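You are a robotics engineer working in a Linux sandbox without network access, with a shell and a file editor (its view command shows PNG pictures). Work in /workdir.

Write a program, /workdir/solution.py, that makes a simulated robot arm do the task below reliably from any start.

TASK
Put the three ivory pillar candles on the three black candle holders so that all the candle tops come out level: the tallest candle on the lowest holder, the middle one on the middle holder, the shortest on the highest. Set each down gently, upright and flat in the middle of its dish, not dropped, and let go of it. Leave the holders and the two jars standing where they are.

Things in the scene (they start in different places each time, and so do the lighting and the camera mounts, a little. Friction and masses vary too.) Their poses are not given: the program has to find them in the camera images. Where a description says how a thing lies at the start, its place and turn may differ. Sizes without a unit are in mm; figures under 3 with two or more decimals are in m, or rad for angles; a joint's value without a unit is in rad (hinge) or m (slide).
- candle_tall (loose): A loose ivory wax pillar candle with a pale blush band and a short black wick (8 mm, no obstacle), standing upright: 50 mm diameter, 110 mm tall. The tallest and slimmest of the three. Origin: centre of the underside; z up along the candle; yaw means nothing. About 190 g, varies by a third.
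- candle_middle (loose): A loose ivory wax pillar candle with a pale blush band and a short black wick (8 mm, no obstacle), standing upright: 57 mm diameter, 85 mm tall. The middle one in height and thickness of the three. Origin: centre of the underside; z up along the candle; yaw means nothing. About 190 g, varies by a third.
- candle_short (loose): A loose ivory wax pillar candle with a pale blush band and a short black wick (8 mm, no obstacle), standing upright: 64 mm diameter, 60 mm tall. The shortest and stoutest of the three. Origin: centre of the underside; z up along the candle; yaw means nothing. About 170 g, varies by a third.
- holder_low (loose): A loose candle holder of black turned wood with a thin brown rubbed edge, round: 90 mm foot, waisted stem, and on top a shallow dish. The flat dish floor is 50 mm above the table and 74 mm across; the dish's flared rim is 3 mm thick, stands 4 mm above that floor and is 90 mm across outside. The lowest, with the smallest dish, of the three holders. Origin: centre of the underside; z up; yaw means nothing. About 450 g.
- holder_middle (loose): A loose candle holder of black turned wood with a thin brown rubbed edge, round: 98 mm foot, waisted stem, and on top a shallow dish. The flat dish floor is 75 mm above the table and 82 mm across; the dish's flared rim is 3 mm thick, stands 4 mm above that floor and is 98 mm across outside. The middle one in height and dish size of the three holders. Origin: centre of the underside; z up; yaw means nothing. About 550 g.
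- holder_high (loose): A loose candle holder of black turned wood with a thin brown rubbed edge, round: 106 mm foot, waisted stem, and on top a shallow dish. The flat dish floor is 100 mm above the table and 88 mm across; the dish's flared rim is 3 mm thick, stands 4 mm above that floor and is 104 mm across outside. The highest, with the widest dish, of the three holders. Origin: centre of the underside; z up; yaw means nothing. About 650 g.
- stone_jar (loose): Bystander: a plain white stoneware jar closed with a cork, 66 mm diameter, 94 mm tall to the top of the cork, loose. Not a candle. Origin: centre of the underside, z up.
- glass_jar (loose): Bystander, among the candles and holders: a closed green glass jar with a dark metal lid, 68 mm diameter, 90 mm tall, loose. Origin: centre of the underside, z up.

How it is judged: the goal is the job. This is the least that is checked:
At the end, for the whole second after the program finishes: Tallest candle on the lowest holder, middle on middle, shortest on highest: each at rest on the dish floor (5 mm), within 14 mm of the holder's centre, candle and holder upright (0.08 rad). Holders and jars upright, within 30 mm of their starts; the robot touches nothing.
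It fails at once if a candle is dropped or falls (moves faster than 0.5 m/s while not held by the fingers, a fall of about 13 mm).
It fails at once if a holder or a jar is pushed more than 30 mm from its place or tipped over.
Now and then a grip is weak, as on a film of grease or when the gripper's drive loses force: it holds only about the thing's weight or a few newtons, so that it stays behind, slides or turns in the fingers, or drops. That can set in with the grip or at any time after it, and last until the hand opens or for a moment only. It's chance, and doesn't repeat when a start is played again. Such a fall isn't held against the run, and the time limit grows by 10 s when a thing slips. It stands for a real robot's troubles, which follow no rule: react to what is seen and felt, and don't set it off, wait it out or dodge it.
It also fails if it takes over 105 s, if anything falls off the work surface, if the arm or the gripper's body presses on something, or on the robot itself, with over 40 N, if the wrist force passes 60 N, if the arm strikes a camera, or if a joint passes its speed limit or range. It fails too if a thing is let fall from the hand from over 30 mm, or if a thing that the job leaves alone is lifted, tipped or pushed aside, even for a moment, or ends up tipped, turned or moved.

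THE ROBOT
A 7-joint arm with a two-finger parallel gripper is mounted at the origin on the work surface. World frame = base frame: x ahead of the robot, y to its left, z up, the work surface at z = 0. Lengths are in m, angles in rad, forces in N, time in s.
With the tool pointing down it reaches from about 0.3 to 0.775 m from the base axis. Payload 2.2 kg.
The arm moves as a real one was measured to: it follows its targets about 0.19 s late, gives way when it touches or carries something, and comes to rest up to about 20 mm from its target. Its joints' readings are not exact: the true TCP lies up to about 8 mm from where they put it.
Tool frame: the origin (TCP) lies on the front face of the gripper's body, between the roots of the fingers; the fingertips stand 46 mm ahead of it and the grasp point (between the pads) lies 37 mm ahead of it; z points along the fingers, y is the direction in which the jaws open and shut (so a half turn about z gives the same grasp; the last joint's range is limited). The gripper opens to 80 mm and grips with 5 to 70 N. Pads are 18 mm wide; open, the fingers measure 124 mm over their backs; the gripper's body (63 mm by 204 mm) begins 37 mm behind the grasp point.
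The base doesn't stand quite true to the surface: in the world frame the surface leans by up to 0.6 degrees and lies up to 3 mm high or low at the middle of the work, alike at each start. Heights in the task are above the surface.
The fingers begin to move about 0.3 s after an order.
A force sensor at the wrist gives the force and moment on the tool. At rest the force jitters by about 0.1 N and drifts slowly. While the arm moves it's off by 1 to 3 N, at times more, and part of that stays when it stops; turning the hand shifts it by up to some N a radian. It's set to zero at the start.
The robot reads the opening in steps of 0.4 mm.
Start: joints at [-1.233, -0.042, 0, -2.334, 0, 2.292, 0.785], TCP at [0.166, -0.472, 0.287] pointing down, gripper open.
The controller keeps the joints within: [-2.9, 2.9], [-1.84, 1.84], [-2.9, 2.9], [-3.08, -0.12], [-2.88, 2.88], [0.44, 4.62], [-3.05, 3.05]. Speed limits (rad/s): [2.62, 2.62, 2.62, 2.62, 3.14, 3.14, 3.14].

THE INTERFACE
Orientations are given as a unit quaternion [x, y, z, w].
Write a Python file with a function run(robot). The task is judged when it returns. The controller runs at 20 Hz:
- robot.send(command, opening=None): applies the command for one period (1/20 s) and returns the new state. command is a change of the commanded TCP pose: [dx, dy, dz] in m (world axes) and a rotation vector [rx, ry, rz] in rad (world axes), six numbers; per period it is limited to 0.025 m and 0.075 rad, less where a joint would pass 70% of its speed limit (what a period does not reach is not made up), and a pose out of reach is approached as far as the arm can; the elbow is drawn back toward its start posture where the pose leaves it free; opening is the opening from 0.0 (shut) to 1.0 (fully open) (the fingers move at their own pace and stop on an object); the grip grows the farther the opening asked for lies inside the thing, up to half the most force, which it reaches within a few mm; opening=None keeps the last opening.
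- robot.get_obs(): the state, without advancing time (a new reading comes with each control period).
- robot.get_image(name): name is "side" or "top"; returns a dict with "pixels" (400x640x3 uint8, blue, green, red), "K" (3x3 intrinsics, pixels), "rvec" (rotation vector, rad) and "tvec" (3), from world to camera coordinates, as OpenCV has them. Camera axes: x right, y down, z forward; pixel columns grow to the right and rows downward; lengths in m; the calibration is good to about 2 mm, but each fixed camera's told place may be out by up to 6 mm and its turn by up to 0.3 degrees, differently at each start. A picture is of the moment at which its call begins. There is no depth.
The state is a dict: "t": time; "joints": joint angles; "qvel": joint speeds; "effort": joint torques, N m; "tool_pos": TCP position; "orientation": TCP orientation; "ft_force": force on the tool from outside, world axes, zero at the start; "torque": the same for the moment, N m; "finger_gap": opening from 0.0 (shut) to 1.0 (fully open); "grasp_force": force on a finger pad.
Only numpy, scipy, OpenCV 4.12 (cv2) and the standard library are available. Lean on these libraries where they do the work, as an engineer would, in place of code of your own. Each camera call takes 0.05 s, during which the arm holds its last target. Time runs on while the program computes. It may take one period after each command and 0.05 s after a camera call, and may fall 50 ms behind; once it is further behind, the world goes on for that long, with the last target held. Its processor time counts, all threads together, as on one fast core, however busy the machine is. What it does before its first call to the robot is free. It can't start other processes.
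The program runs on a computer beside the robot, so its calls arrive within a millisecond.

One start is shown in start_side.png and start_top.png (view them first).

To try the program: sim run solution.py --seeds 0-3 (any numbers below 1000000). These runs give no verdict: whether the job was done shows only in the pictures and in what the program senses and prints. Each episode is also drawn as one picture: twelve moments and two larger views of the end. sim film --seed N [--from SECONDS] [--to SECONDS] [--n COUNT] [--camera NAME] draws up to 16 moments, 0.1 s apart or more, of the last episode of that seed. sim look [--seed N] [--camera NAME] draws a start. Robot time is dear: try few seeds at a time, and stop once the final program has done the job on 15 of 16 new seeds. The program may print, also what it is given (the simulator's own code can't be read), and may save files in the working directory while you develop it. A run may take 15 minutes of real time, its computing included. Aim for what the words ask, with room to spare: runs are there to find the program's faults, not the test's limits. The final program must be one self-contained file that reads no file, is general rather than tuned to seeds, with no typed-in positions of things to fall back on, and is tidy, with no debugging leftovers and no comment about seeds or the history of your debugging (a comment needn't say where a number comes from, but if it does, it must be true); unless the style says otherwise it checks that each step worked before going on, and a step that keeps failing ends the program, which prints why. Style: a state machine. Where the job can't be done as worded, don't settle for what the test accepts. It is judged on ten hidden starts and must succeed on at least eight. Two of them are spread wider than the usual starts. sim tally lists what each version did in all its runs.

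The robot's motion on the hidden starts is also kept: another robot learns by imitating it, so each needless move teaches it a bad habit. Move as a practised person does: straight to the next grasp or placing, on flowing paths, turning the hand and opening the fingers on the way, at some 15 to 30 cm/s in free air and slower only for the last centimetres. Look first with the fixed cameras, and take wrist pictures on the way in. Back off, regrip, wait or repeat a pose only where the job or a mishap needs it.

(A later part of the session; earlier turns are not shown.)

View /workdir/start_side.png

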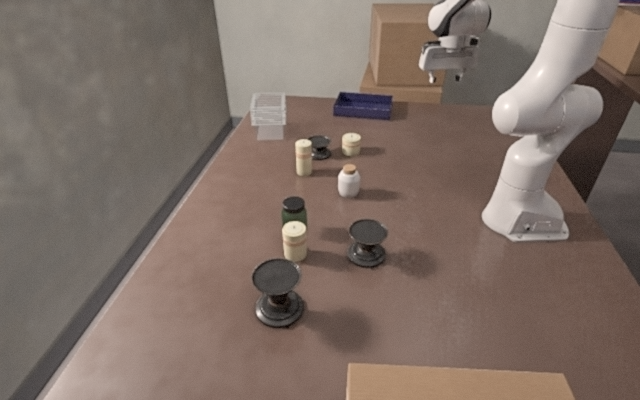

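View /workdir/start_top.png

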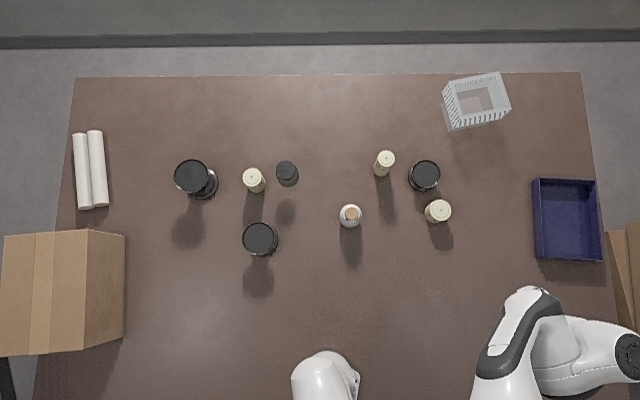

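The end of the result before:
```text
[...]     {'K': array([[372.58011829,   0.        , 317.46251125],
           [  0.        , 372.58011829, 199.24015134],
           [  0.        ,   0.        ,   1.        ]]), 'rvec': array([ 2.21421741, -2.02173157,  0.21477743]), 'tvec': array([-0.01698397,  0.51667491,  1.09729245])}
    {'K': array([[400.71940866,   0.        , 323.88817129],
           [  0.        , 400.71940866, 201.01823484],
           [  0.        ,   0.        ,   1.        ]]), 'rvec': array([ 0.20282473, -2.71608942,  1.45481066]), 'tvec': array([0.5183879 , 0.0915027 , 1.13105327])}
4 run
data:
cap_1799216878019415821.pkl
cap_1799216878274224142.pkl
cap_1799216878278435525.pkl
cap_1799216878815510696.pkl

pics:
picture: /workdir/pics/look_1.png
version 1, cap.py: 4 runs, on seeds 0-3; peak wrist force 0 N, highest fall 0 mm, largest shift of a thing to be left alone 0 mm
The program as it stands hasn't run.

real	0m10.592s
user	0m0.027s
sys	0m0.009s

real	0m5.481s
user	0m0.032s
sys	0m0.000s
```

```bash
cd /workdir; ls pics; cat > v.py <<'E'
import pickle,glob,cv2,numpy as np
rows=[]
for f in sorted(glob.glob('data/cap_*')):
    d=pickle.load(open(f,'rb'))
    rows.append(np.hstack([d['top'][0]['pixels'],d['side'][0]['pixels']]))
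    for c in ('top','side'):
        im=d[c][0];R=cv2.Rodrigues(im['rvec'])[0];print(c,-R.T@im['tvec'],np.std(im['pixels'].astype(float)-d[c][1]['pixels']))
cv2.imwrite('m.png',np.vstack(rows))
E
python3 v.py
```

View /workdir/m.png

View /workdir/pics/look_1.png

```text
look_1.png
top [0.26690743 0.02530009 1.17109397] 2.79188301690882
side [0.41811252 0.94621729 0.70986378] 3.6983330700099923
top [0.27836747 0.04228902 1.17622688] 2.8491750921775845
side [0.41451366 0.95028864 0.73161616] 2.8564531623144163
top [0.28428973 0.0145918  1.1500007 ] 2.7109179873167037
side [0.41846145 0.93179582 0.69553572] 2.8854398948863738
top [0.29140263 0.02549673 1.17716888] 2.88549985273692
side [0.39801187 0.95565453 0.69619768] 2.996421286579306
```

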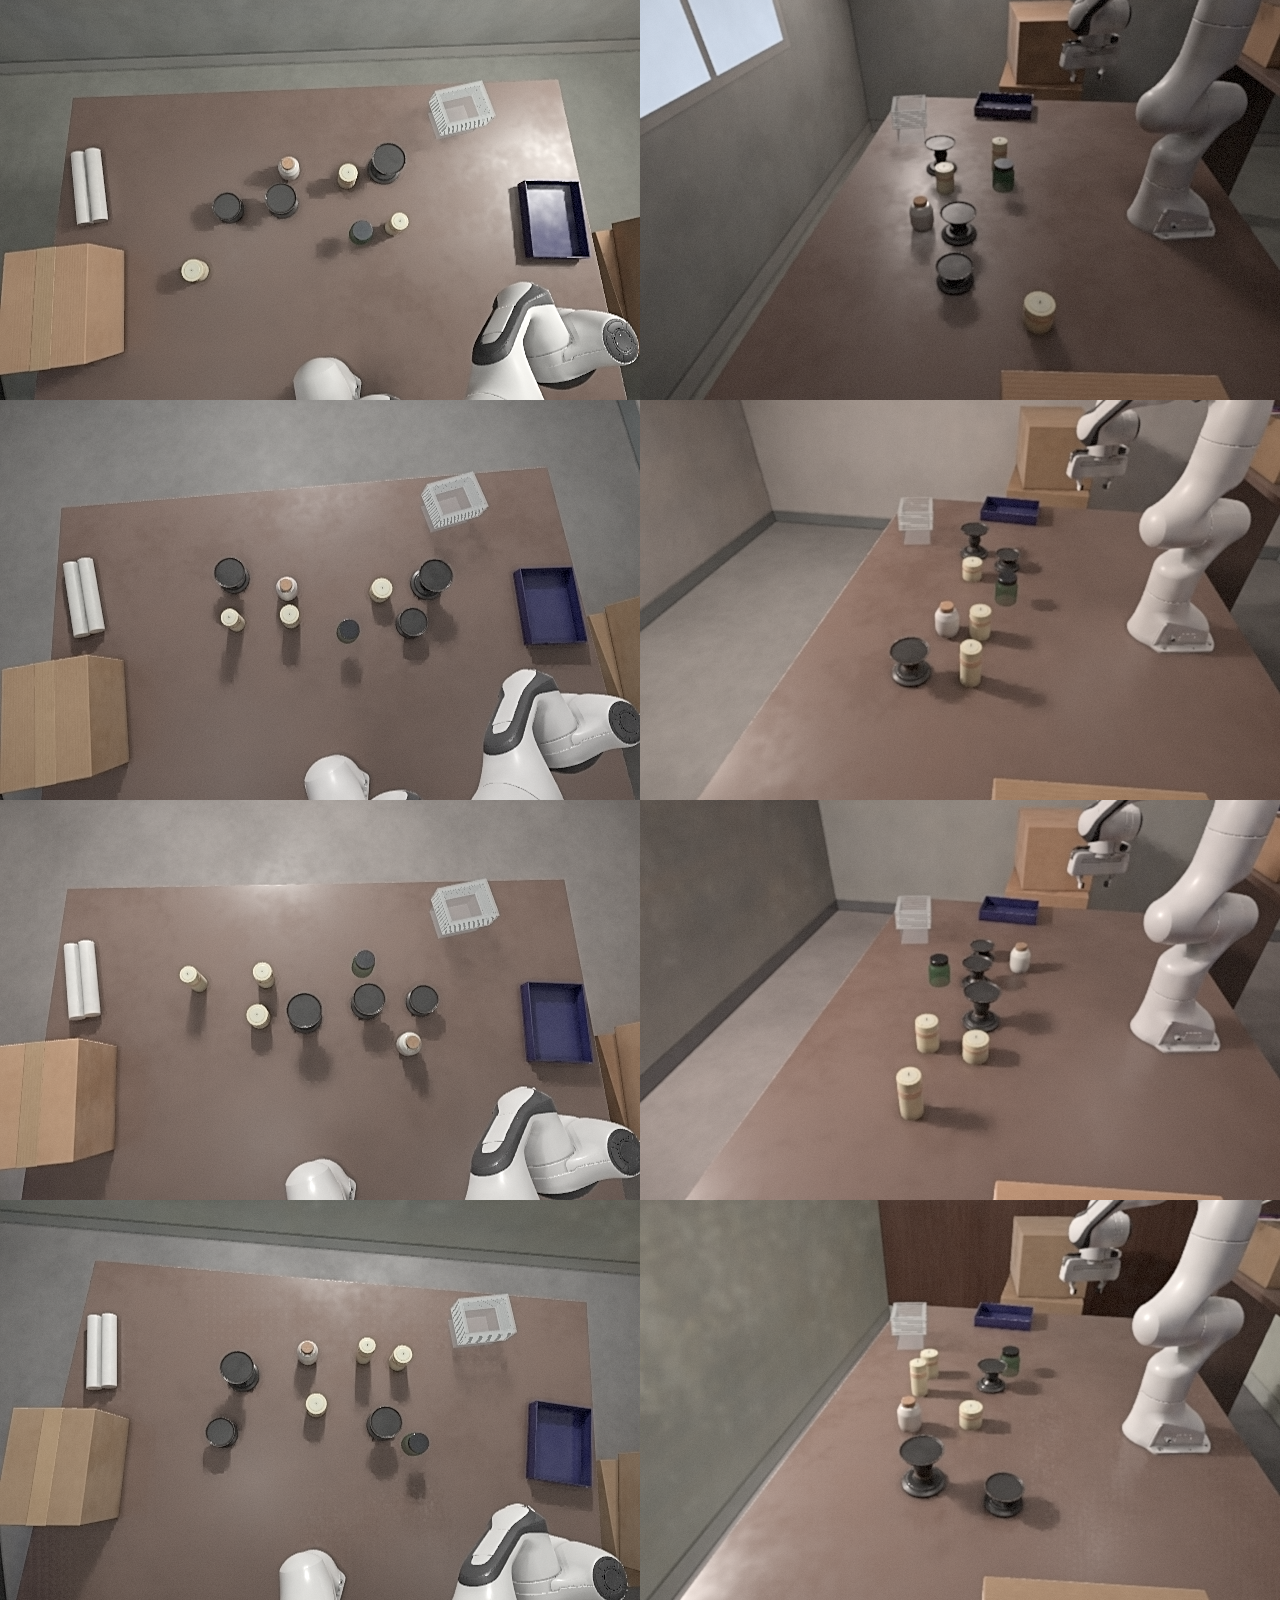

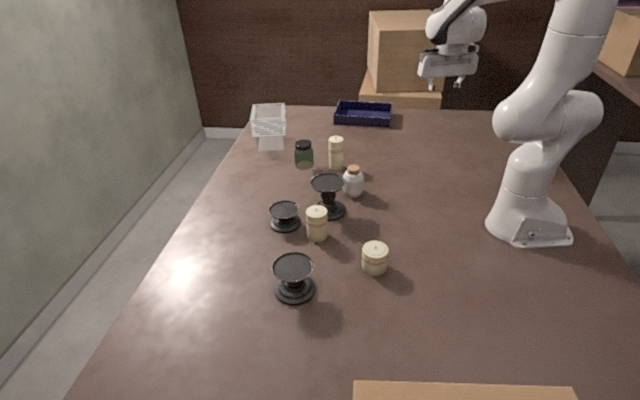

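```bash
cd /workdir; cat > v.py <<'E'
import pickle,glob,cv2,numpy as np
F=sorted(glob.glob('data/cap_*'))
def im(i,c):
    d=pickle.load(open(F[i],'rb'));return np.mean([x['pixels'] for x in d[c]],0).astype('u1')
z=lambda a,s:cv2.resize(a,None,fx=s,fy=s,interpolation=cv2.INTER_CUBIC)
cv2.imwrite('m.png',np.vstack([z(im(1,'top')[140:260,200:470],5),z(im(3,'top')[125:265,190:460],5)]))
cv2.imwrite('m2.png',np.hstack([z(im(1,'side')[110:330,235:395],5),z(im(3,'side')[110:330,240:400],5)]))
E
python3 v.py
```

View /workdir/m.png

View /workdir/m2.png

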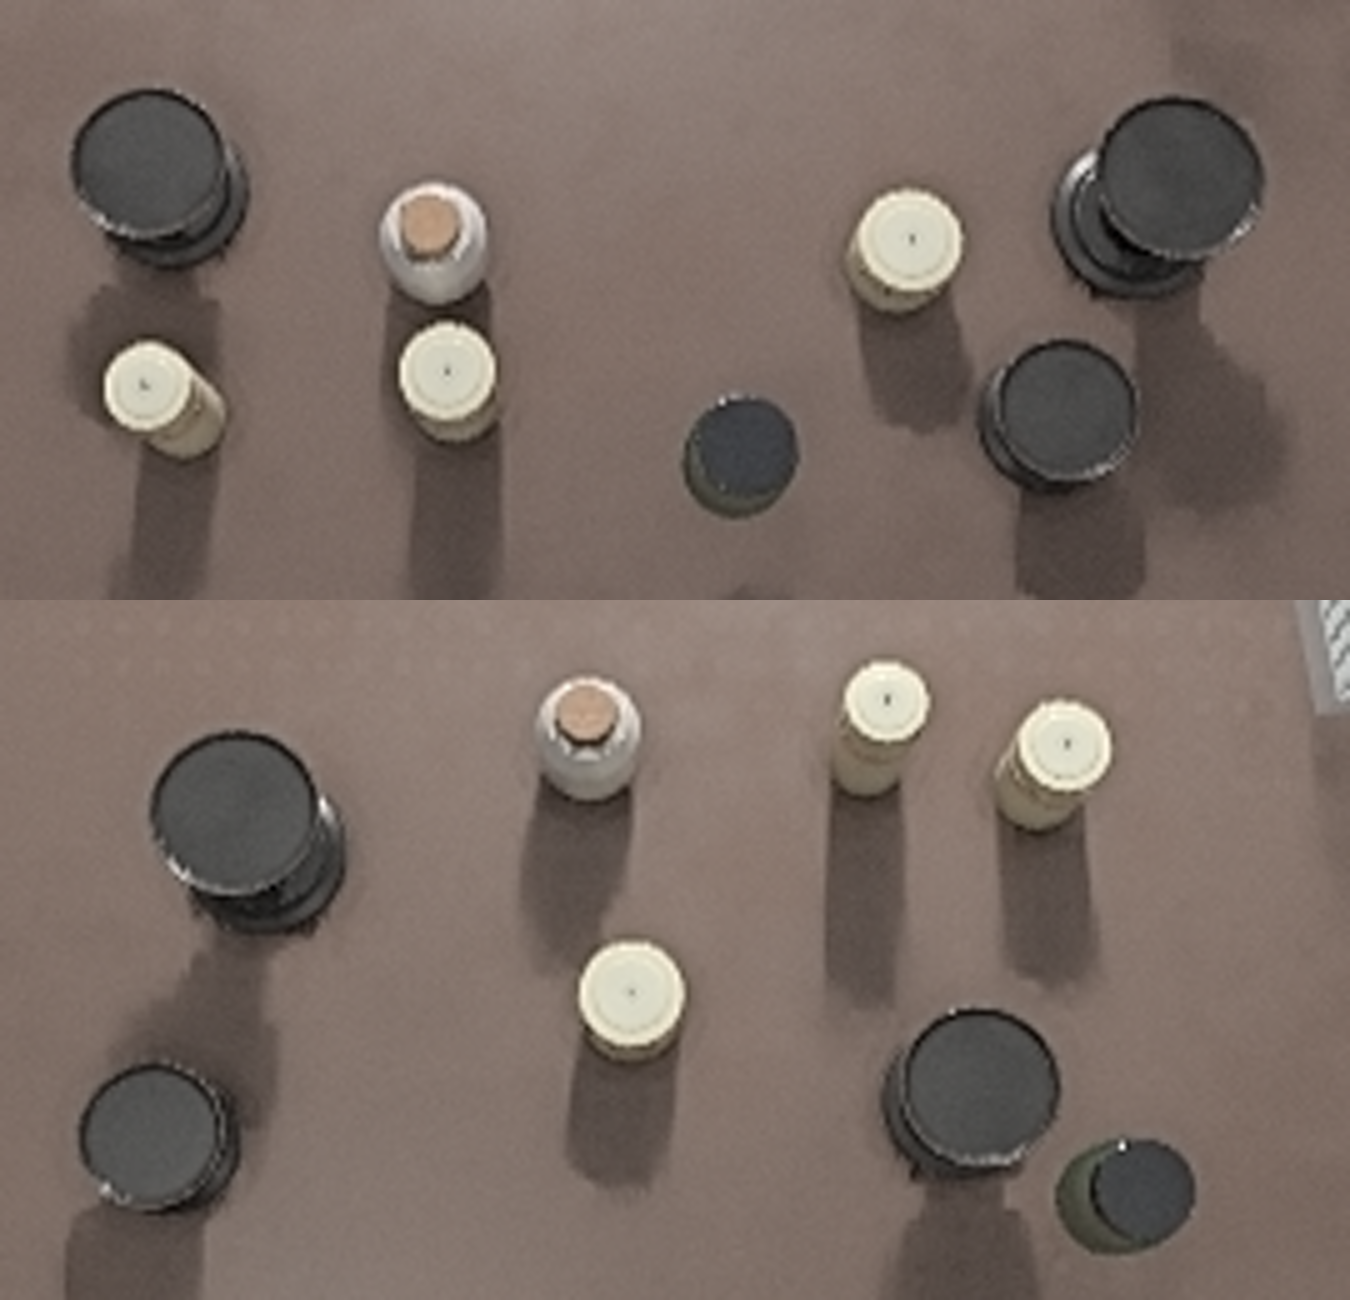

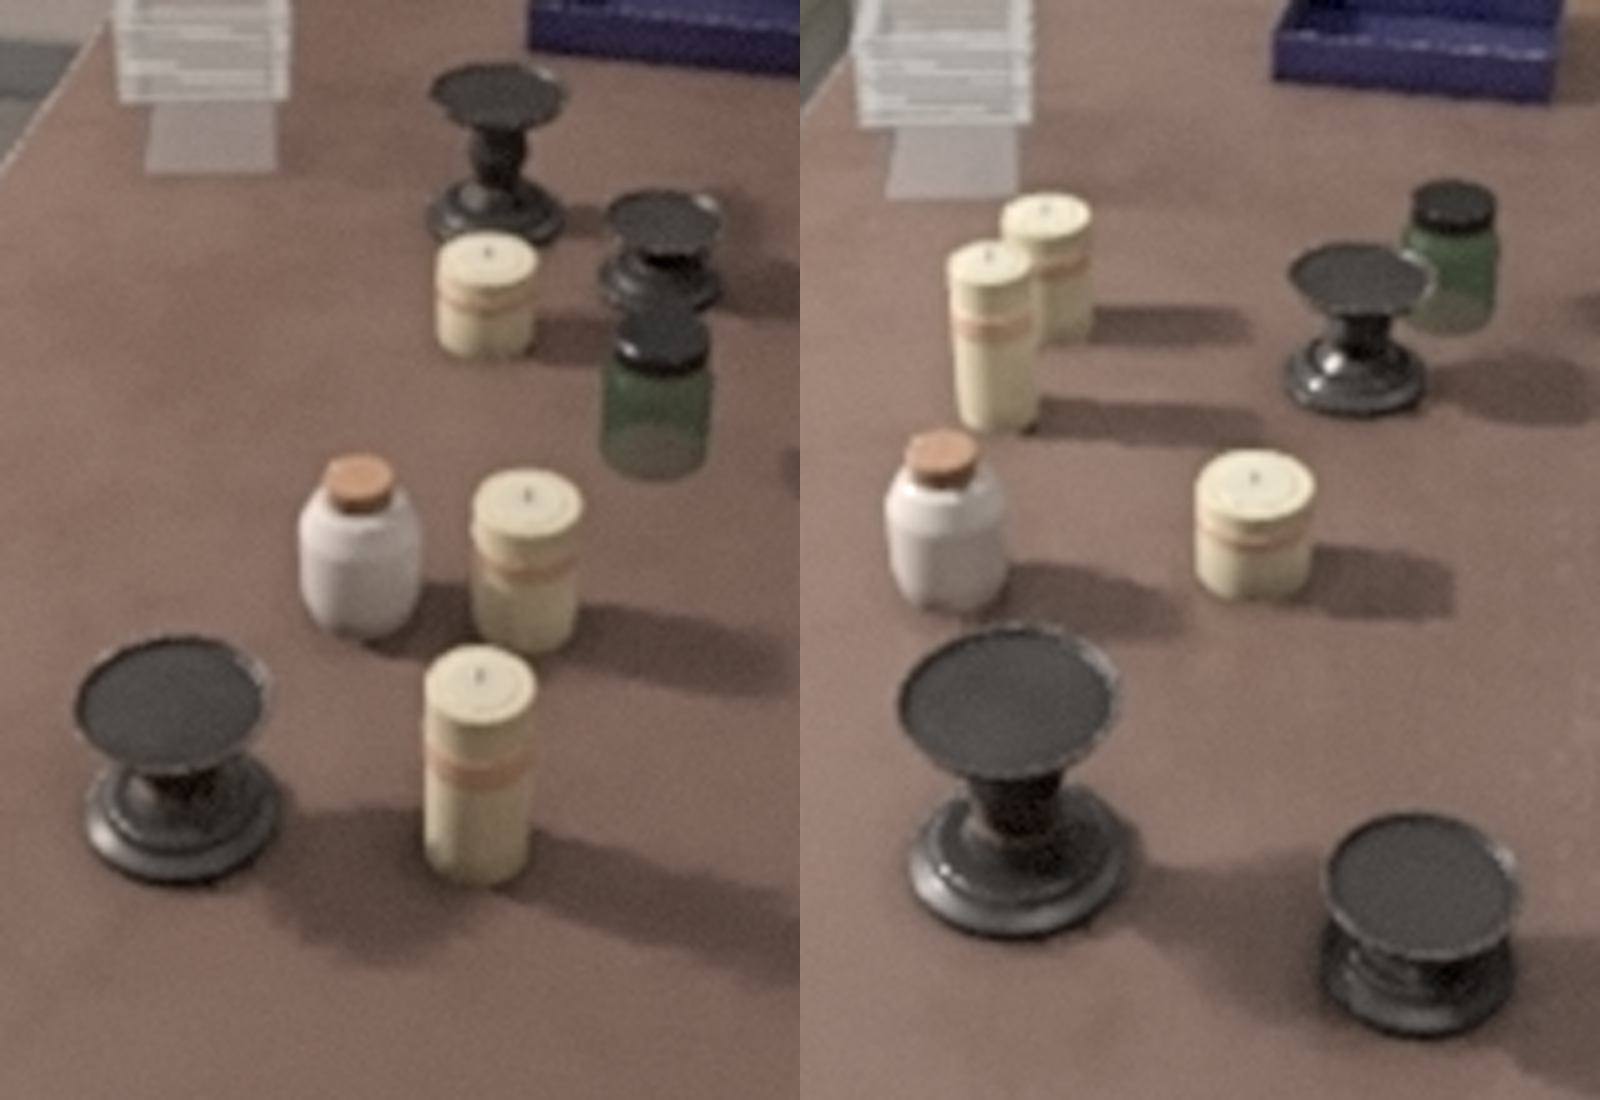

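```bash
cd /workdir; cat > dyn.py <<'E'
import pickle,time,numpy as np
from scipy.spatial.transform import Rotation as Ro
def down(yaw): # yaw = direction of jaw axis (tool y)
    y=np.array([np.cos(yaw),np.sin(yaw),0]);z=np.array([0,0,-1.]);return Ro.from_matrix(np.c_[np.cross(y,z),y,z])
def run(robot):
    o=robot.get_obs(); log=[];ims=[]
    def snap():
        for c in('side','top'):
            o=robot.get_obs(); ims.append((c,o,robot.get_image(c)))
    snap()
    p=o['tool_pos'].copy();R=Ro.from_quat(o['orientation'])
    print(R.as_matrix())
    for (x,y,z,yaw,op) in [(.45,-.3,.2,180,1),(.62,-.25,.2,225,1),(.6,0,.2,180,1),(.45,0,.2,270,.7),(.42,.3,.2,180,1),(.62,.3,.2,270,1),(.62,.3,.3,225,1)]:
        g=np.array([x,y,z]);G=down(np.radians(yaw));rv=(G*R.inv()).as_rotvec()
        n=int(max(np.linalg.norm(g-p)/.2,np.linalg.norm(rv)/.7,.8)*20)
        p0=p.copy();s0=0
        for i in range(n+24):
            u=min(1,(i+1)/n);s=u**3*(10-15*u+6*u*u)
            o=robot.send(np.r_[(g-p0)*(s-s0),rv*(s-s0)],op);p=p0+(g-p0)*s;R=Ro.from_rotvec(rv*(s-s0))*R;s0=s
            log.append((p.copy(),R.as_quat(),o))
        print(np.round((o['tool_pos']-p)*1e3,1),np.round(np.degrees((Ro.from_quat(o['orientation'])*R.inv()).as_rotvec()),2),o['ft_force'].round(2),o['joints'].round(2))
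        snap()
    pickle.dump((log,ims),open('data/dyn_%d.pkl'%time.time_ns(),'wb'))
E
time sim run dyn.py --seeds 4-5; ls pics data
```

```text
seed 4: ran (22.25 s)
  peaks (forces smoothed over 0.04 s; joint_speed as a share of its limit): {'wrist_N': 1.77, 'joint_speed': 0.6}
  printed:
    [[ 3.31421519e-01 -9.43481425e-01 -1.60561172e-03]
     [-9.43470360e-01 -3.31425408e-01  4.56934308e-03]
     [-4.84323084e-03  4.68447142e-07 -9.99988271e-01]]
    [-6.3  1.7 -1.1] [0.23 0.82 0.82] [-0.1  0.7  0. ] [-0.74  0.22  0.15 -2.26 -0.06  2.46  1.79]
    [-3.3  0.1 -3.8] [-0.92 -0.54 -0.91] [ 0.46  0.26 -0.09] [-0.51  0.54  0.14 -1.76 -0.11  2.31  1.27]
    [ 4.7 -2.5 -6.8] [-0.61  1.35  1.18] [ 0.4   0.75 -0.27] [-0.04  0.4   0.04 -1.99 -0.04  2.37  2.36]
    [ 4.3 -0.9 -5. ] [-0.61  1.1  -0.81] [1.   0.05 0.16] [-0.09  0.03  0.09 -2.54 -0.02  2.55  0.82]
    [-2.8 -4.6 -2.5] [ 0.03 -0.28  1.01] [0.05 0.32 0.25] [ 0.49  0.16  0.13 -2.36 -0.04  2.52  2.98]
    [-2.9 -2.7 -3. ] [-0.27 -1.05 -0.92] [ 0.76 -0.23  0.12] [ 0.36  0.6   0.1  -1.66 -0.09  2.27  1.31]
    [ 2.4 -1.7 -6.1] [-0.51 -0.82  1.24] [ 0.33  0.04 -0.05] [ 0.48  0.49 -0.04 -1.56  0.    2.07  1.99]
seed 5: ran (22.25 s)
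  peaks (forces smoothed over 0.04 s; joint_speed as a share of its limit): {'wrist_N': 1.77, 'joint_speed': 0.6}
  printed:
    [[ 3.31422642e-01 -9.43481019e-01 -1.61199901e-03]
     [-9.43469846e-01 -3.31426562e-01  4.59176622e-03]
     [-4.86650357e-03 -9.42830421e-07 -9.99988159e-01]]
    [-6.3  1.7 -1.1] [0.23 0.82 0.82] [ 0.54 -0.32 -0.12] [-0.74  0.22  0.15 -2.26 -0.06  2.46  1.79]
    [-3.3  0.1 -3.8] [-0.92 -0.54 -0.9 ] [-0.08 -0.14 -0.27] [-0.51  0.54  0.14 -1.76 -0.11  2.31  1.27]
    [ 4.7 -2.6 -6.8] [-0.61  1.35  1.18] [ 0.27 -0.12 -0.32] [-0.04  0.4   0.04 -1.99 -0.04  2.37  2.36]
    [ 4.3 -0.9 -4.9] [-0.61  1.1  -0.81] [-0.12 -0.54  0.03] [-0.09  0.03  0.09 -2.54 -0.02  2.55  0.82]
    [-2.8 -4.6 -2.5] [ 0.03 -0.28  1.01] [ 0.33 -0.25  0.02] [ 0.49  0.16  0.13 -2.36 -0.04  2.52  2.98]
    [-2.9 -2.7 -3. ] [-0.27 -1.06 -0.92] [-0.47 -0.79 -0.12] [ 0.36  0.6   0.1  -1.66 -0.09  2.27  1.31]
    [ 2.4 -1.7 -6.1] [-0.51 -0.82  1.24] [ 0.04 -0.46  0.01] [ 0.48  0.49 -0.04 -1.56  0.    2.07  1.99]
seed 4 drawn, picture: /workdir/pics/film_6_4.png
seed 5 drawn, picture: /workdir/pics/film_6_5.png
2 run
data:
cap_1799216878019415821.pkl
cap_1799216878274224142.pkl
cap_1799216878278435525.pkl
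cap_1799216878815510696.pkl
dyn_1799216985553651217.pkl
dyn_1799216986543219342.pkl

pics:
film_6_4.png
film_6_5.png
look_1.png

real	0m25.643s
user	0m0.028s
sys	0m0.009s
```

```bash
cd /workdir; cat > v.py <<'E'
import pickle,glob,cv2,numpy as np
F=sorted(glob.glob('data/dyn_*'))
log,ims=pickle.load(open(F[0],'rb'))
def proj(im,P): return cv2.projectPoints(np.array(P,float).reshape(-1,3),im['rvec'],im['tvec'],im['K'],None)[0].reshape(-1,2)
for cam in('side','top'):
  T=[]
  for c,o,im in ims:
    if c!=cam: continue
    u=proj(im,o['tool_pos'])[0]
    a=cv2.getRectSubPix(im['pixels'],(130,130),tuple(map(float,u.round()+.5)));a=cv2.resize(a,None,fx=3.6,fy=3.6,interpolation=cv2.INTER_CUBIC)
    cv2.circle(a,(234,234),3,(0,0,255),-1);T.append(a)
  cv2.imwrite(cam+'.png',np.vstack([np.hstack(T[:4]),np.hstack(T[4:])]))
np.set_printoptions(precision=1,suppress=True,linewidth=200)
for p,q,o in log[:130:2]: print('%.2f'%o['t'],p*1e3,o['tool_pos']*1e3,o['ft_force'])
E
python3 v.py; python3 -c "import matplotlib" 
```

View /workdir/side.png

View /workdir/top.png

```text
0.15 [ 165.7 -471.5  285. ] [ 165.6 -471.6  285. ] [-0.1 -0.2  0.1]
0.25 [ 167.3 -470.5  284.5] [ 165.6 -471.6  285. ] [ 0.1 -0.3 -0.1]
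0.35 [ 172.8 -467.2  282.9] [ 165.6 -471.6  285. ] [-0.   0.1  0.1]
0.45 [ 183.4 -460.8  279.7] [ 166.2 -471.2  284.8] [-0.8 -0.2  0.4]
0.55 [ 199.7 -451.   274.9] [ 170.1 -468.6  283.5] [-1.4 -0.6  0.3]
0.65 [ 221.3 -438.   268.4] [ 180.5 -462.4  280.6] [-1.  -0.5  0.6]
0.75 [ 247.4 -422.2  260.6] [ 198.2 -452.5  276. ] [-1.1 -0.4  0.2]
0.85 [ 276.7 -404.5  251.8] [ 222.1 -438.8  269.5] [ 0.1 -1.  -0.4]
0.95 [ 307.8 -385.8  242.5] [ 250.2 -422.   261.8] [-0.5  0.1  0.9]
1.05 [ 338.9 -367.   233.2] [ 280.9 -402.8  253.2] [-1.8 -0.3  0.4]
1.15 [ 368.3 -349.3  224.4] [ 312.  -382.   244.1] [ 0.1 -0.4  2.1]
1.25 [ 394.4 -333.6  216.6] [ 340.8 -360.1  234.1] [-0.7  0.2  0.5]
1.35 [ 416.  -320.5  210.2] [ 367.1 -340.2  225.1] [ 0.   0.2 -0.9]
1.45 [ 432.2 -310.7  205.3] [ 390.7 -323.8  217.7] [ 1.5 -0.  -0.5]
1.55 [ 442.8 -304.3  202.1] [ 410.6 -311.4  211.5] [ 1.2  0.6 -0.4]
1.65 [ 448.3 -301.   200.5] [ 425.8 -302.8  206.5] [ 1.2  1.1 -0.5]
1.75 [ 449.9 -300.   200. ] [ 436.2 -297.3  202.6] [ 0.6 -0.1  0.7]
1.85 [ 450. -300.  200.] [ 442.2 -294.7  200.3] [ 1.2  0.  -0.6]
1.95 [ 450. -300.  200.] [ 444.3 -294.8  199.3] [0.4 0.  0. ]
2.05 [ 450. -300.  200.] [ 444.2 -296.2  199.2] [ 0.6 -0.1 -0.1]
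2.15 [ 450. -300.  200.] [ 443.8 -297.4  199.3] [ 0.1 -0.  -0.1]
2.25 [ 450. -300.  200.] [ 443.6 -297.9  199.3] [ 0.   0.  -0.2]
2.35 [ 450. -300.  200.] [ 443.7 -298.   199.3] [0.3 0.  0. ]
2.45 [ 450. -300.  200.] [ 443.7 -297.9  199.2] [0.2 0.  0. ]
2.55 [ 450. -300.  200.] [ 443.8 -297.9  199.1] [0.2 0.2 0.1]
2.65 [ 450. -300.  200.] [ 443.8 -297.9  199. ] [ 0.3 -0.2  0.3]
2.75 [ 450. -300.  200.] [ 443.8 -298.1  199. ] [ 0.1 -0.1 -0. ]
2.85 [ 450. -300.  200.] [ 443.7 -298.2  198.9] [ 0.3 -0.1  0.2]
2.95 [ 450. -300.  200.] [ 443.7 -298.3  198.9] [0.5 0.1 0. ]
3.15 [ 450.1 -300.   200. ] [ 443.7 -298.4  198.8] [ 0.2  0.1 -0.1]
3.25 [ 453.5 -299.   200. ] [ 443.8 -298.3  198.8] [ 0.3  0.  -0.2]
3.35 [ 463.8 -295.9  200. ] [ 444.5 -298.   199.1] [-0.1 -0.3  0. ]
3.45 [ 482.  -290.6  200. ] [ 448.7 -296.1  200. ] [-1.3 -0.9 -0.1]
3.55 [ 506.7 -283.3  200. ] [ 459.1 -292.4  201.4] [-0.6 -1.3 -0. ]
3.65 [ 535. -275.  200.] [ 476.8 -286.6  202.7] [-1.   0.6 -1.1]
3.75 [ 563.3 -266.7  200. ] [ 500.4 -278.3  203.6] [-0.2 -1.2 -0.2]
3.85 [ 588.  -259.4  200. ] [ 527.6 -268.6  204.2] [ 0.  -1.2 -1.1]
3.95 [ 606.2 -254.1  200. ] [ 555.1 -259.2  204.3] [-0.2  0.3  0.5]
4.05 [ 616.5 -251.   200. ] [ 579.4 -251.6  203.4] [ 1.7 -0.3  0.9]
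4.15 [ 619.9 -250.   200. ] [ 597.6 -246.9  201.6] [ 0.5  0.1 -0.1]
4.25 [ 620. -250.  200.] [ 609.  -245.1  199.3] [1.1 0.6 0.3]
4.35 [ 620. -250.  200.] [ 614.3 -245.3  197.5] [0.7 0.1 0.3]
4.45 [ 620. -250.  200.] [ 616.  -246.6  196.7] [0.3 0.3 0.3]
4.55 [ 620. -250.  200.] [ 616.1 -248.2  196.8] [-0.2 -0.5  0.2]
4.65 [ 620. -250.  200.] [ 616.2 -249.2  197.1] [ 0.1 -0.3 -0.1]
4.75 [ 620. -250.  200.] [ 616.4 -249.5  197. ] [-0.  -0.2  0. ]
4.85 [ 620. -250.  200.] [ 616.5 -249.5  196.9] [-0.1 -0.1 -0.2]
4.95 [ 620. -250.  200.] [ 616.5 -249.6  196.7] [-0.2  0.1 -0. ]
5.05 [ 620. -250.  200.] [ 616.6 -249.6  196.5] [-0.2 -0.1 -0.1]
5.15 [ 620. -250.  200.] [ 616.6 -249.7  196.4] [-0.1  0.2  0.3]
5.25 [ 620. -250.  200.] [ 616.7 -249.8  196.3] [-0.   0.   0.1]
5.35 [ 620. -250.  200.] [ 616.7 -249.9  196.2] [ 0.  -0.1  0.1]
5.55 [ 620.  -249.8  200. ] [ 616.8 -249.9  196. ] [ 0.3 -0.2 -0.3]
5.65 [ 619.7 -246.4  200. ] [ 616.9 -249.8  196. ] [-0.1 -0.2 -0.3]
5.75 [ 618.8 -235.5  200. ] [ 617.1 -249.2  195.9] [ 0.2 -0.4  0. ]
5.85 [ 617.2 -215.6  200. ] [ 618.3 -246.1  195.6] [ 0.  -1.6  0.8]
5.95 [ 615.  -187.3  200. ] [ 620.9 -237.   194.6] [-0.6 -2.2  0.7]
6.05 [ 612.2 -152.9  200. ] [ 623.  -217.9  192.1] [ 0.8 -2.9 -0.2]
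6.15 [ 609.3 -115.6  200. ] [ 624.1 -188.   190. ] [ 0.1 -1.2 -0.5]
6.25 [606.3 -79.4 200. ] [ 624.3 -150.4  189.5] [-0.  -0.9 -0.5]
6.35 [603.8 -47.6 200. ] [ 622.6 -109.3  190.2] [ 0.9 -0.9 -1.1]
6.45 [601.9 -23.3 200. ] [619.1 -70.1 191.3] [ 0.5  0.2 -1. ]
6.55 [600.6  -7.9 200. ] [614.6 -37.2 192.3] [ 0.2  0.8 -0.7]
6.65 [600.1  -1.1 200. ] [610.3 -13.7 193.1] [1.3 1.8 0.6]
6.75 [600.   0. 200.] [607.2  -0.5 193.5] [0.4 0.3 0.2]
Traceback (most recent call last):
  File "<string>", line 1, in <module>
    import matplotlib
ModuleNotFoundError: No module named 'matplotlib'
```

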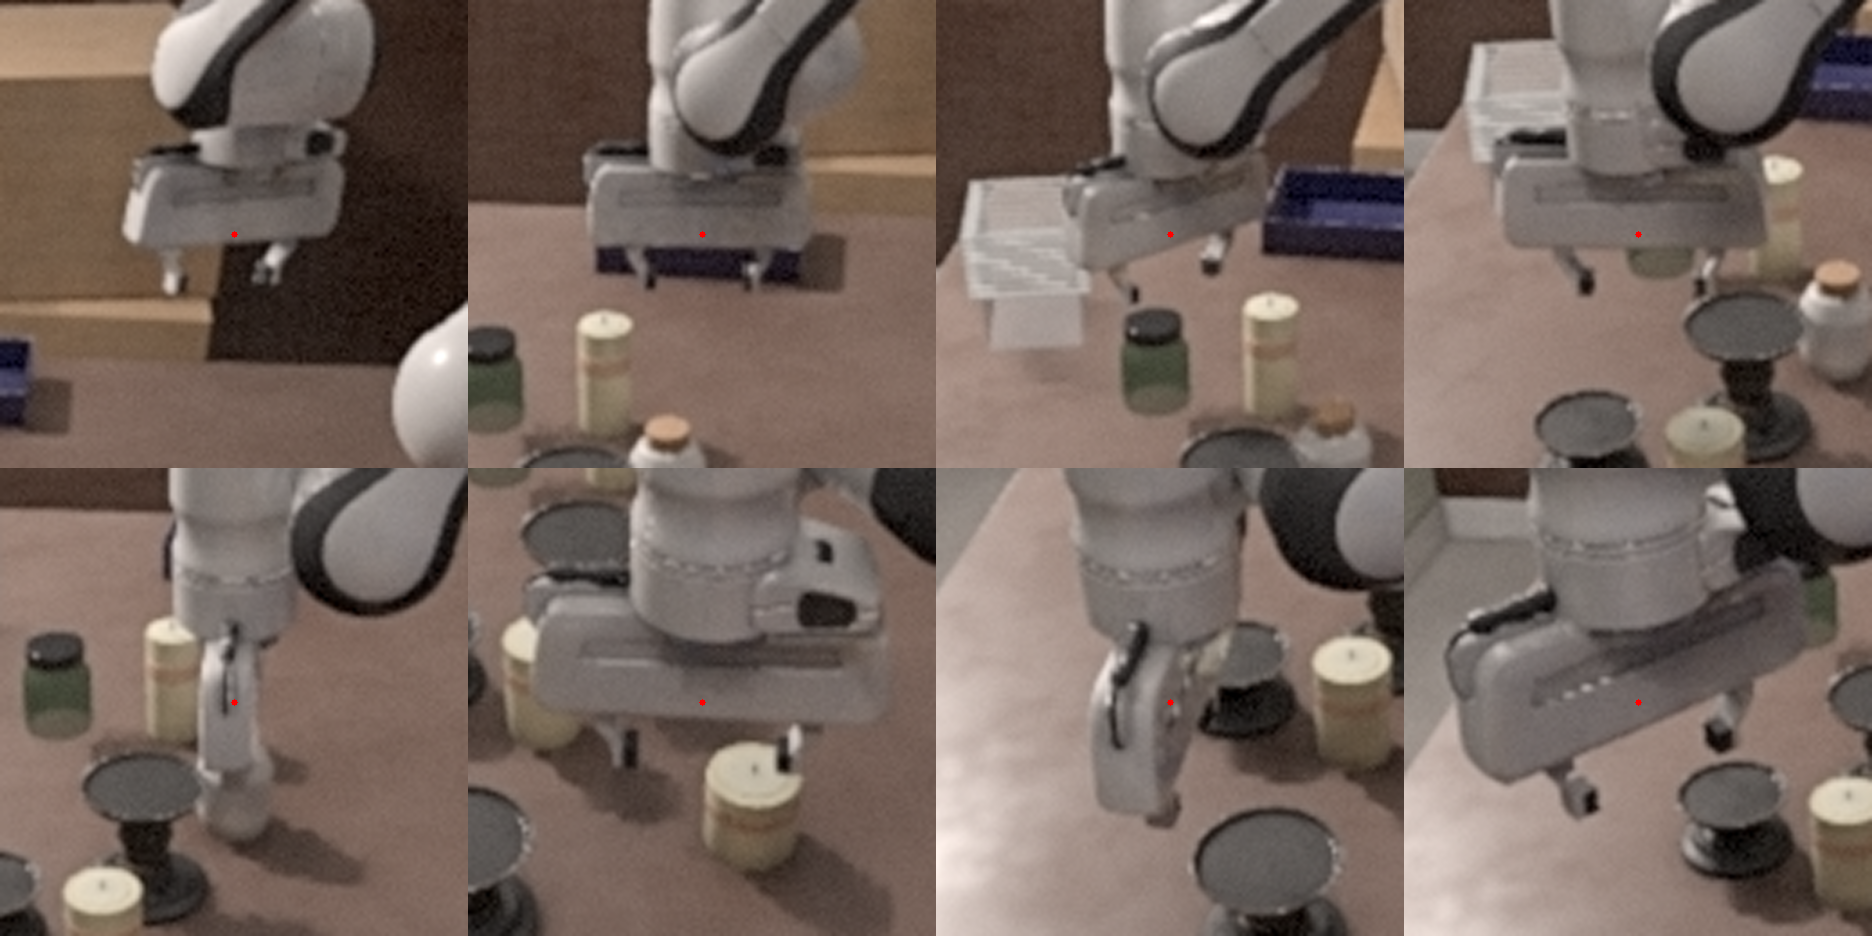

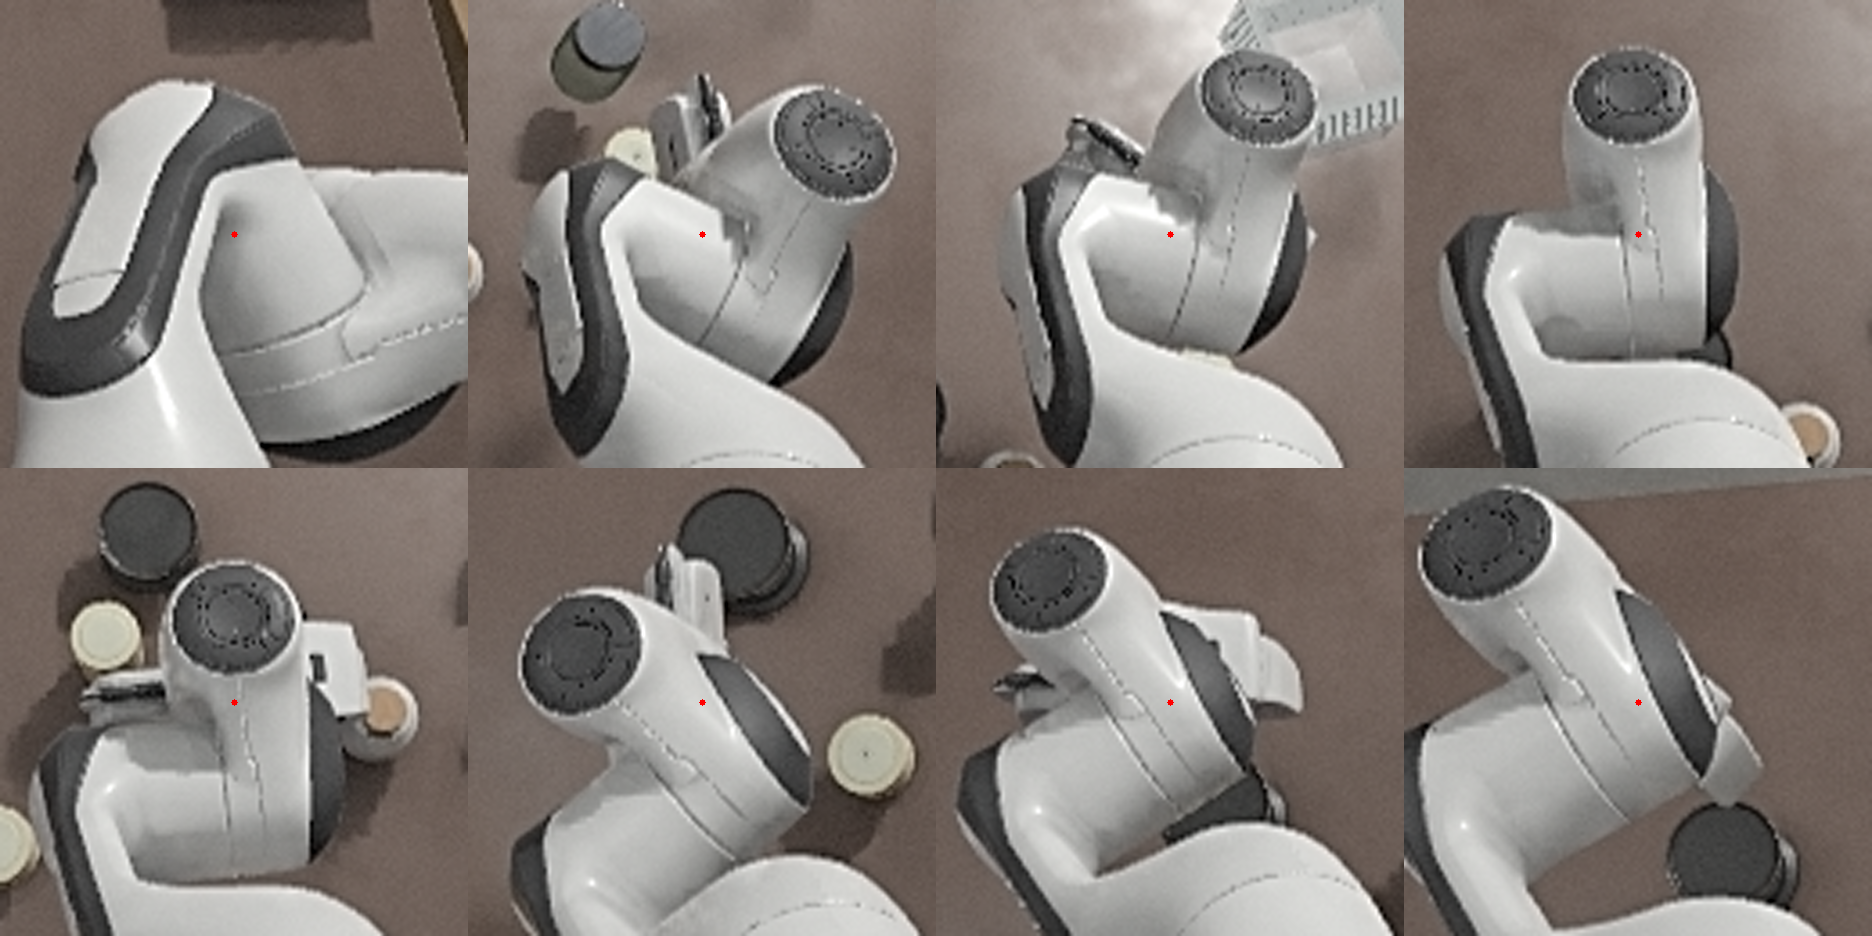

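```bash
cd /workdir; cat > kin.py <<'E'
import numpy as np
DH=[(0,.333,0),(0,0,-np.pi/2),(0,.316,np.pi/2),(.0825,0,np.pi/2),(-.0825,.384,-np.pi/2),(0,0,np.pi/2),(.088,0,np.pi/2)]
def frames(q):
    T=np.eye(4);out=[]
    for (a,d,al),t in zip(DH,q):
        c,s,ca,sa=np.cos(t),np.sin(t),np.cos(al),np.sin(al)
        T=T@np.array([[c,-s,0,a],[s*ca,c*ca,-sa,-d*sa],[s*sa,c*sa,ca,d*ca],[0,0,0,1]]);out.append(T)
    return np.array(out)
def jac(q,p):
    F=frames(q);z=F[:,:3,2];return np.vstack([np.cross(z,p-F[:,:3,3]).T,z.T])
E
cat > id.py <<'E'
from kin import *
import pickle,glob
from scipy.spatial.transform import Rotation as Ro
np.set_printoptions(precision=4,suppress=True,linewidth=200)
log,ims=pickle.load(open(sorted(glob.glob('data/dyn_*'))[0],'rb'))
for p,q,o in log[::90]:
    T=frames(o['joints'])[6];print(T[:3,:3].T@(o['tool_pos']-T[:3,3]),(Ro.from_matrix(T[:3,:3]).inv()*Ro.from_quat(o['orientation'])).as_rotvec())
Q=np.array([o['joints'] for _,_,o in log]);V=np.array([o['qvel'] for _,_,o in log]);t=np.array([o['t'] for _,_,o in log])
A=np.gradient(V,t,axis=0)
S=np.zeros(7);X=[];Y=[]
for i,(p,q,o) in enumerate(log):
    if i: S=np.clip(S+(Q[i]-Q[i-1])/.001,-1,1)
    J=jac(Q[i],o['tool_pos']);e=np.r_[p-o['tool_pos'],(Ro.from_quat(q)*Ro.from_quat(o['orientation']).inv()).as_rotvec()]
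    W=np.array([1,1,1,.3,.3,.3])[:,None]
    X.append(W*np.hstack([J*V[i],J*S,J*A[i],J]));Y.append(W[:,0]*e)
    if i<200 and i%3==0: print('%.2f'%t[i],(np.linalg.pinv(J)@e),V[i].round(2))
X=np.vstack(X);Y=np.hstack(Y);b=np.linalg.lstsq(X,Y,rcond=None)[0];print(b.reshape(-1,7),(Y-X@b).reshape(-1,6).std(0))
E
python3 id.py
```

```text
[-0.    -0.     0.173] [ 0.     -0.     -0.7854]
[-0.     0.     0.173] [ 0.     -0.     -0.7854]
[-0.    -0.     0.173] [ 0.     -0.     -0.7854]
[-0.     0.     0.173] [-0.     -0.     -0.7854]
[-0.    -0.     0.173] [ 0.     -0.     -0.7854]
0.15 [ 0.0001 -0.      0.0001 -0.0001  0.      0.0001  0.0002] [ 0. -0.  0.  0.  0. -0. -0.]
0.30 [ 0.0042 -0.0008  0.0046 -0.0043  0.0003  0.0036  0.0131] [-0.  0.  0. -0. -0.  0. -0.]
0.45 [ 0.0186 -0.0035  0.0208 -0.0194  0.0014  0.0166  0.0607] [ 0.04  0.    0.   -0.01 -0.   -0.    0.01]
0.60 [ 0.0384 -0.006   0.0428 -0.0396  0.0043  0.0406  0.1253] [ 0.12 -0.    0.12 -0.07 -0.    0.02  0.35]
0.75 [ 0.0545 -0.0004  0.0604 -0.0487  0.0079  0.0592  0.1767] [ 0.24  0.03  0.25 -0.13 -0.    0.16  0.7 ]
0.90 [ 0.0646  0.0176  0.0701 -0.0374  0.0077  0.0661  0.2119] [ 0.34  0.1   0.33 -0.12 -0.    0.22  0.96]
1.05 [ 0.0685  0.0443  0.0695 -0.0096 -0.0029  0.0643  0.2292] [ 0.41  0.2   0.34 -0.03 -0.    0.23  1.11]
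1.20 [ 0.0665  0.0713  0.0571  0.0283 -0.0258  0.0517  0.2268] [ 0.45  0.26  0.28  0.01 -0.04  0.26  1.12]
1.35 [ 0.0588  0.0871  0.0361  0.0624 -0.0379  0.0322  0.1964] [ 0.44  0.33  0.16  0.16 -0.15  0.15  1.04]
1.50 [ 0.0452  0.0788  0.015   0.0679 -0.0354  0.0184  0.1429] [ 0.39  0.33  0.05  0.25 -0.13  0.06  0.77]
1.65 [ 0.0272  0.0529  0.0011  0.0514 -0.0261  0.0116  0.085 ] [ 0.25  0.26 -0.    0.22 -0.07  0.02  0.45]
1.80 [ 0.0115  0.026  -0.0063  0.0295 -0.0202  0.0097  0.0431] [ 0.1   0.14 -0.    0.12 -0.01  0.    0.17]
1.95 [ 0.0066  0.0134 -0.0073  0.0182 -0.0176  0.0095  0.0294] [ 0.06  0.03 -0.07  0.04  0.   -0.    0.01]
2.10 [ 0.0072  0.0114 -0.0047  0.0154 -0.0141  0.0096  0.0268] [ 0.06 -0.   -0.08  0.01 -0.   -0.    0.  ]
2.25 [ 0.0071  0.011  -0.0029  0.0145 -0.0107  0.0097  0.0244] [ 0.07 -0.   -0.07  0.   -0.   -0.   -0.  ]
2.40 [ 0.006   0.0105 -0.0022  0.0143 -0.0073  0.0098  0.022 ] [ 0.07  0.   -0.07 -0.   -0.    0.    0.  ]
2.55 [ 0.0049  0.0102 -0.0016  0.014  -0.004   0.0099  0.0197] [ 0.06  0.   -0.06  0.    0.    0.   -0.  ]
2.70 [ 0.0041  0.0098 -0.0008  0.0138 -0.0009  0.0099  0.0175] [ 0.06 -0.   -0.06  0.   -0.   -0.    0.  ]
2.85 [0.0033 0.0095 0.     0.0135 0.002  0.01   0.0155] [ 0.06 -0.   -0.06  0.    0.   -0.    0.  ]
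3.00 [0.0026 0.0093 0.0007 0.0133 0.0048 0.0101 0.0136] [ 0.06 -0.   -0.05  0.    0.    0.    0.  ]
3.25 [0.0037 0.0147 0.0048 0.0214 0.0058 0.0074 0.002 ] [ 0.03 -0.   -0.03  0.    0.   -0.    0.  ]
3.40 [ 0.0119  0.0442  0.0206  0.0625 -0.0045 -0.0074 -0.0489] [ 0.07  0.03 -0.    0.06 -0.    0.    0.  ]
3.55 [ 0.022   0.0898  0.0402  0.1264 -0.0225 -0.0373 -0.1183] [ 0.2   0.17  0.01  0.27 -0.    0.   -0.42]
3.70 [ 0.027   0.1279  0.0502  0.1843 -0.0389 -0.0746 -0.1608] [ 0.21  0.37  0.14  0.57 -0.13 -0.15 -0.68]
3.85 [ 0.0227  0.1406  0.0458  0.2063 -0.0436 -0.0903 -0.1696] [ 0.23  0.52  0.17  0.8  -0.18 -0.29 -0.79]
4.00 [ 0.0139  0.1178  0.0304  0.1777 -0.0358 -0.0849 -0.138 ] [ 0.22  0.52  0.1   0.8  -0.13 -0.3  -0.71]
4.15 [ 0.0042  0.0684  0.0129  0.1101 -0.0204 -0.0632 -0.081 ] [ 0.16  0.38 -0.    0.55 -0.04 -0.2  -0.46]
4.30 [-0.      0.028   0.0024  0.0556 -0.0121 -0.0454 -0.0394] [ 0.04  0.17  0.    0.23 -0.   -0.07 -0.18]
4.45 [ 0.0009  0.0137  0.0005  0.0368 -0.0093 -0.0392 -0.0238] [ 0.02  0.03 -0.04  0.06 -0.   -0.02 -0.07]
4.60 [ 0.001   0.0117  0.0026  0.0324 -0.0045 -0.0368 -0.0196] [ 0.05 -0.   -0.07  0.02  0.   -0.01 -0.03]
4.75 [-0.0013  0.011   0.0051  0.0306  0.0012 -0.0359 -0.0206] [ 0.07  0.   -0.07  0.01 -0.    0.   -0.01]
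4.90 [-0.0045  0.0103  0.0076  0.0297  0.007  -0.0354 -0.0229] [ 0.06  0.   -0.07  0.   -0.    0.   -0.01]
5.05 [-0.0064  0.0095  0.0092  0.029   0.0105 -0.0349 -0.0244] [ 0.06  0.   -0.07  0.01  0.03  0.   -0.02]
5.20 [-0.0067  0.0088  0.0095  0.0282  0.011  -0.0345 -0.0244] [ 0.06  0.   -0.06  0.    0.04  0.   -0.03]
5.35 [-0.0068  0.0081  0.0096  0.0274  0.0111 -0.0341 -0.0242] [ 0.05 -0.   -0.06  0.01  0.04  0.   -0.03]
5.60 [-0.0056  0.0058  0.0095  0.0241  0.0118 -0.0327 -0.0194] [ 0.02 -0.   -0.02  0.    0.02  0.   -0.01]
5.75 [ 0.0137 -0.0113  0.0056 -0.0036  0.0137 -0.0215  0.0372] [ 0.06  0.   -0.05 -0.    0.07  0.    0.  ]
5.90 [ 0.057  -0.0526 -0.0061 -0.0709  0.0147  0.0065  0.1649] [ 0.19 -0.   -0.07 -0.02  0.1   0.    0.36]
6.05 [ 0.0941 -0.1    -0.0128 -0.1433  0.0186  0.0435  0.2738] [ 0.41 -0.11 -0.06 -0.22  0.07  0.    1.06]
6.20 [ 0.1092 -0.1161 -0.014  -0.1653  0.0234  0.0633  0.3255] [ 0.62 -0.24 -0.07 -0.4   0.06  0.11  1.56]
6.35 [ 0.0985 -0.0987 -0.0127 -0.1371  0.0244  0.0567  0.3083] [ 0.68 -0.27 -0.06 -0.4   0.03  0.12  1.7 ]
6.50 [ 0.0655 -0.0688 -0.0099 -0.092   0.023   0.0438  0.2282] [ 0.57 -0.2  -0.05 -0.29  0.02  0.08  1.44]
6.65 [ 0.0244 -0.0453 -0.0071 -0.0576  0.0208  0.0348  0.118 ] [ 0.34 -0.12 -0.05 -0.16  0.01  0.04  0.88]
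6.80 [-0.0024 -0.0337 -0.0041 -0.0406  0.0187  0.0306  0.0373] [ 0.11 -0.04 -0.05 -0.07  0.02  0.02  0.3 ]
6.95 [-0.0048 -0.0305 -0.0004 -0.0353  0.0169  0.0286  0.0174] [ 0.   -0.01 -0.05 -0.01  0.02  0.01  0.02]
7.10 [-0.0013 -0.0304  0.0029 -0.0345  0.016   0.0278  0.0158] [ 0.   -0.   -0.03 -0.    0.01  0.   -0.  ]
7.25 [-0.0004 -0.0304  0.0035 -0.0345  0.0152  0.0276  0.0155] [-0.   -0.    0.   -0.    0.01  0.    0.  ]
7.40 [-0.0004 -0.0305  0.0032 -0.0345  0.0146  0.0276  0.0151] [ 0.01 -0.   -0.01 -0.    0.01 -0.    0.  ]
7.55 [-0.0007 -0.0305  0.0032 -0.0345  0.0146  0.0276  0.0144] [ 0.01  0.   -0.01  0.    0.    0.   -0.  ]
7.70 [-0.0009 -0.0305  0.0032 -0.0345  0.0147  0.0276  0.0137] [ 0.01 -0.   -0.01 -0.    0.01 -0.    0.  ]
7.85 [-0.001  -0.0305  0.0034 -0.0345  0.0147  0.0275  0.0131] [ 0.01 -0.   -0.01  0.    0.01 -0.   -0.  ]
8.10 [-0.0012 -0.0306  0.0036 -0.0346  0.0148  0.0275  0.012 ] [ 0.01  0.   -0.01 -0.    0.    0.    0.  ]
8.25 [-0.0028 -0.0331  0.0052 -0.0385  0.014   0.0291  0.0023] [ 0.01 -0.   -0.01  0.   -0.    0.    0.  ]
8.40 [-0.009  -0.0418  0.011  -0.052   0.0105  0.034  -0.034 ] [ 0.   -0.01 -0.   -0.03 -0.    0.02  0.  ]
8.55 [-0.0197 -0.0558  0.0207 -0.0732  0.0046  0.0414 -0.0967] [ 0.   -0.05 -0.   -0.1   0.    0.04 -0.23]
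8.70 [-0.0287 -0.0717  0.0295 -0.0969 -0.0001  0.0494 -0.1529] [-0.   -0.11  0.   -0.19 -0.    0.08 -0.55]
8.85 [-0.0364 -0.0866  0.0365 -0.1184 -0.0029  0.0564 -0.2031] [ 0.   -0.18  0.01 -0.29 -0.    0.11 -0.82]
9.00 [-0.0421 -0.0979  0.0396 -0.1337 -0.0049  0.0604 -0.2437] [-0.08 -0.24  0.09 -0.38  0.    0.14 -1.05]
9.15 [-0.0432 -0.1041  0.0394 -0.1404 -0.0059  0.0606 -0.2686] [-0.13 -0.28  0.12 -0.43  0.    0.15 -1.23]
9.30 [-0.0398 -0.1051  0.0366 -0.1388 -0.0029  0.0577 -0.2762] [-0.12 -0.31  0.11 -0.46  0.    0.16 -1.32]
9.45 [-0.0335 -0.101   0.0313 -0.1295  0.004   0.0525 -0.2672] [-0.09 -0.31  0.08 -0.45 -0.    0.14 -1.3 ]
9.60 [-0.0256 -0.0924  0.0239 -0.1141  0.0131  0.0461 -0.2424] [-0.04 -0.29  0.04 -0.41 -0.    0.12 -1.19]
9.75 [-0.0172 -0.0799  0.016  -0.0943  0.021   0.0388 -0.2034] [-0.   -0.26  0.   -0.35  0.03  0.1  -1.01]
9.90 [-0.0097 -0.0647  0.0089 -0.0724  0.0225  0.0313 -0.153 ] [ 0.   -0.2   0.   -0.26  0.04  0.07 -0.76]
10.05 [-0.0047 -0.0489  0.0043 -0.0514  0.0219  0.0249 -0.1013] [-0.   -0.14 -0.   -0.17  0.02  0.04 -0.48]
10.20 [-0.0023 -0.0358  0.002  -0.0348  0.0216  0.0202 -0.0599] [-0.   -0.07  0.   -0.09  0.01  0.02 -0.23]
10.35 [-0.0015 -0.0289  0.0013 -0.0263  0.0219  0.0177 -0.0396] [-0.   -0.02  0.   -0.03 -0.    0.01 -0.07]
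[[ 0.16    0.2587  0.1774  0.2544  0.2328  0.3103  0.1917]
 [ 0.0042  0.0045  0.0025  0.0051  0.0055  0.0086  0.0169]
 [ 0.019   0.023   0.0156  0.0169  0.0178  0.0149  0.0134]
 [-0.0085 -0.0072  0.01   -0.0023  0.0038 -0.0021 -0.0025]] [0.0039 0.0022 0.0032 0.0019 0.0027 0.003 ]
```

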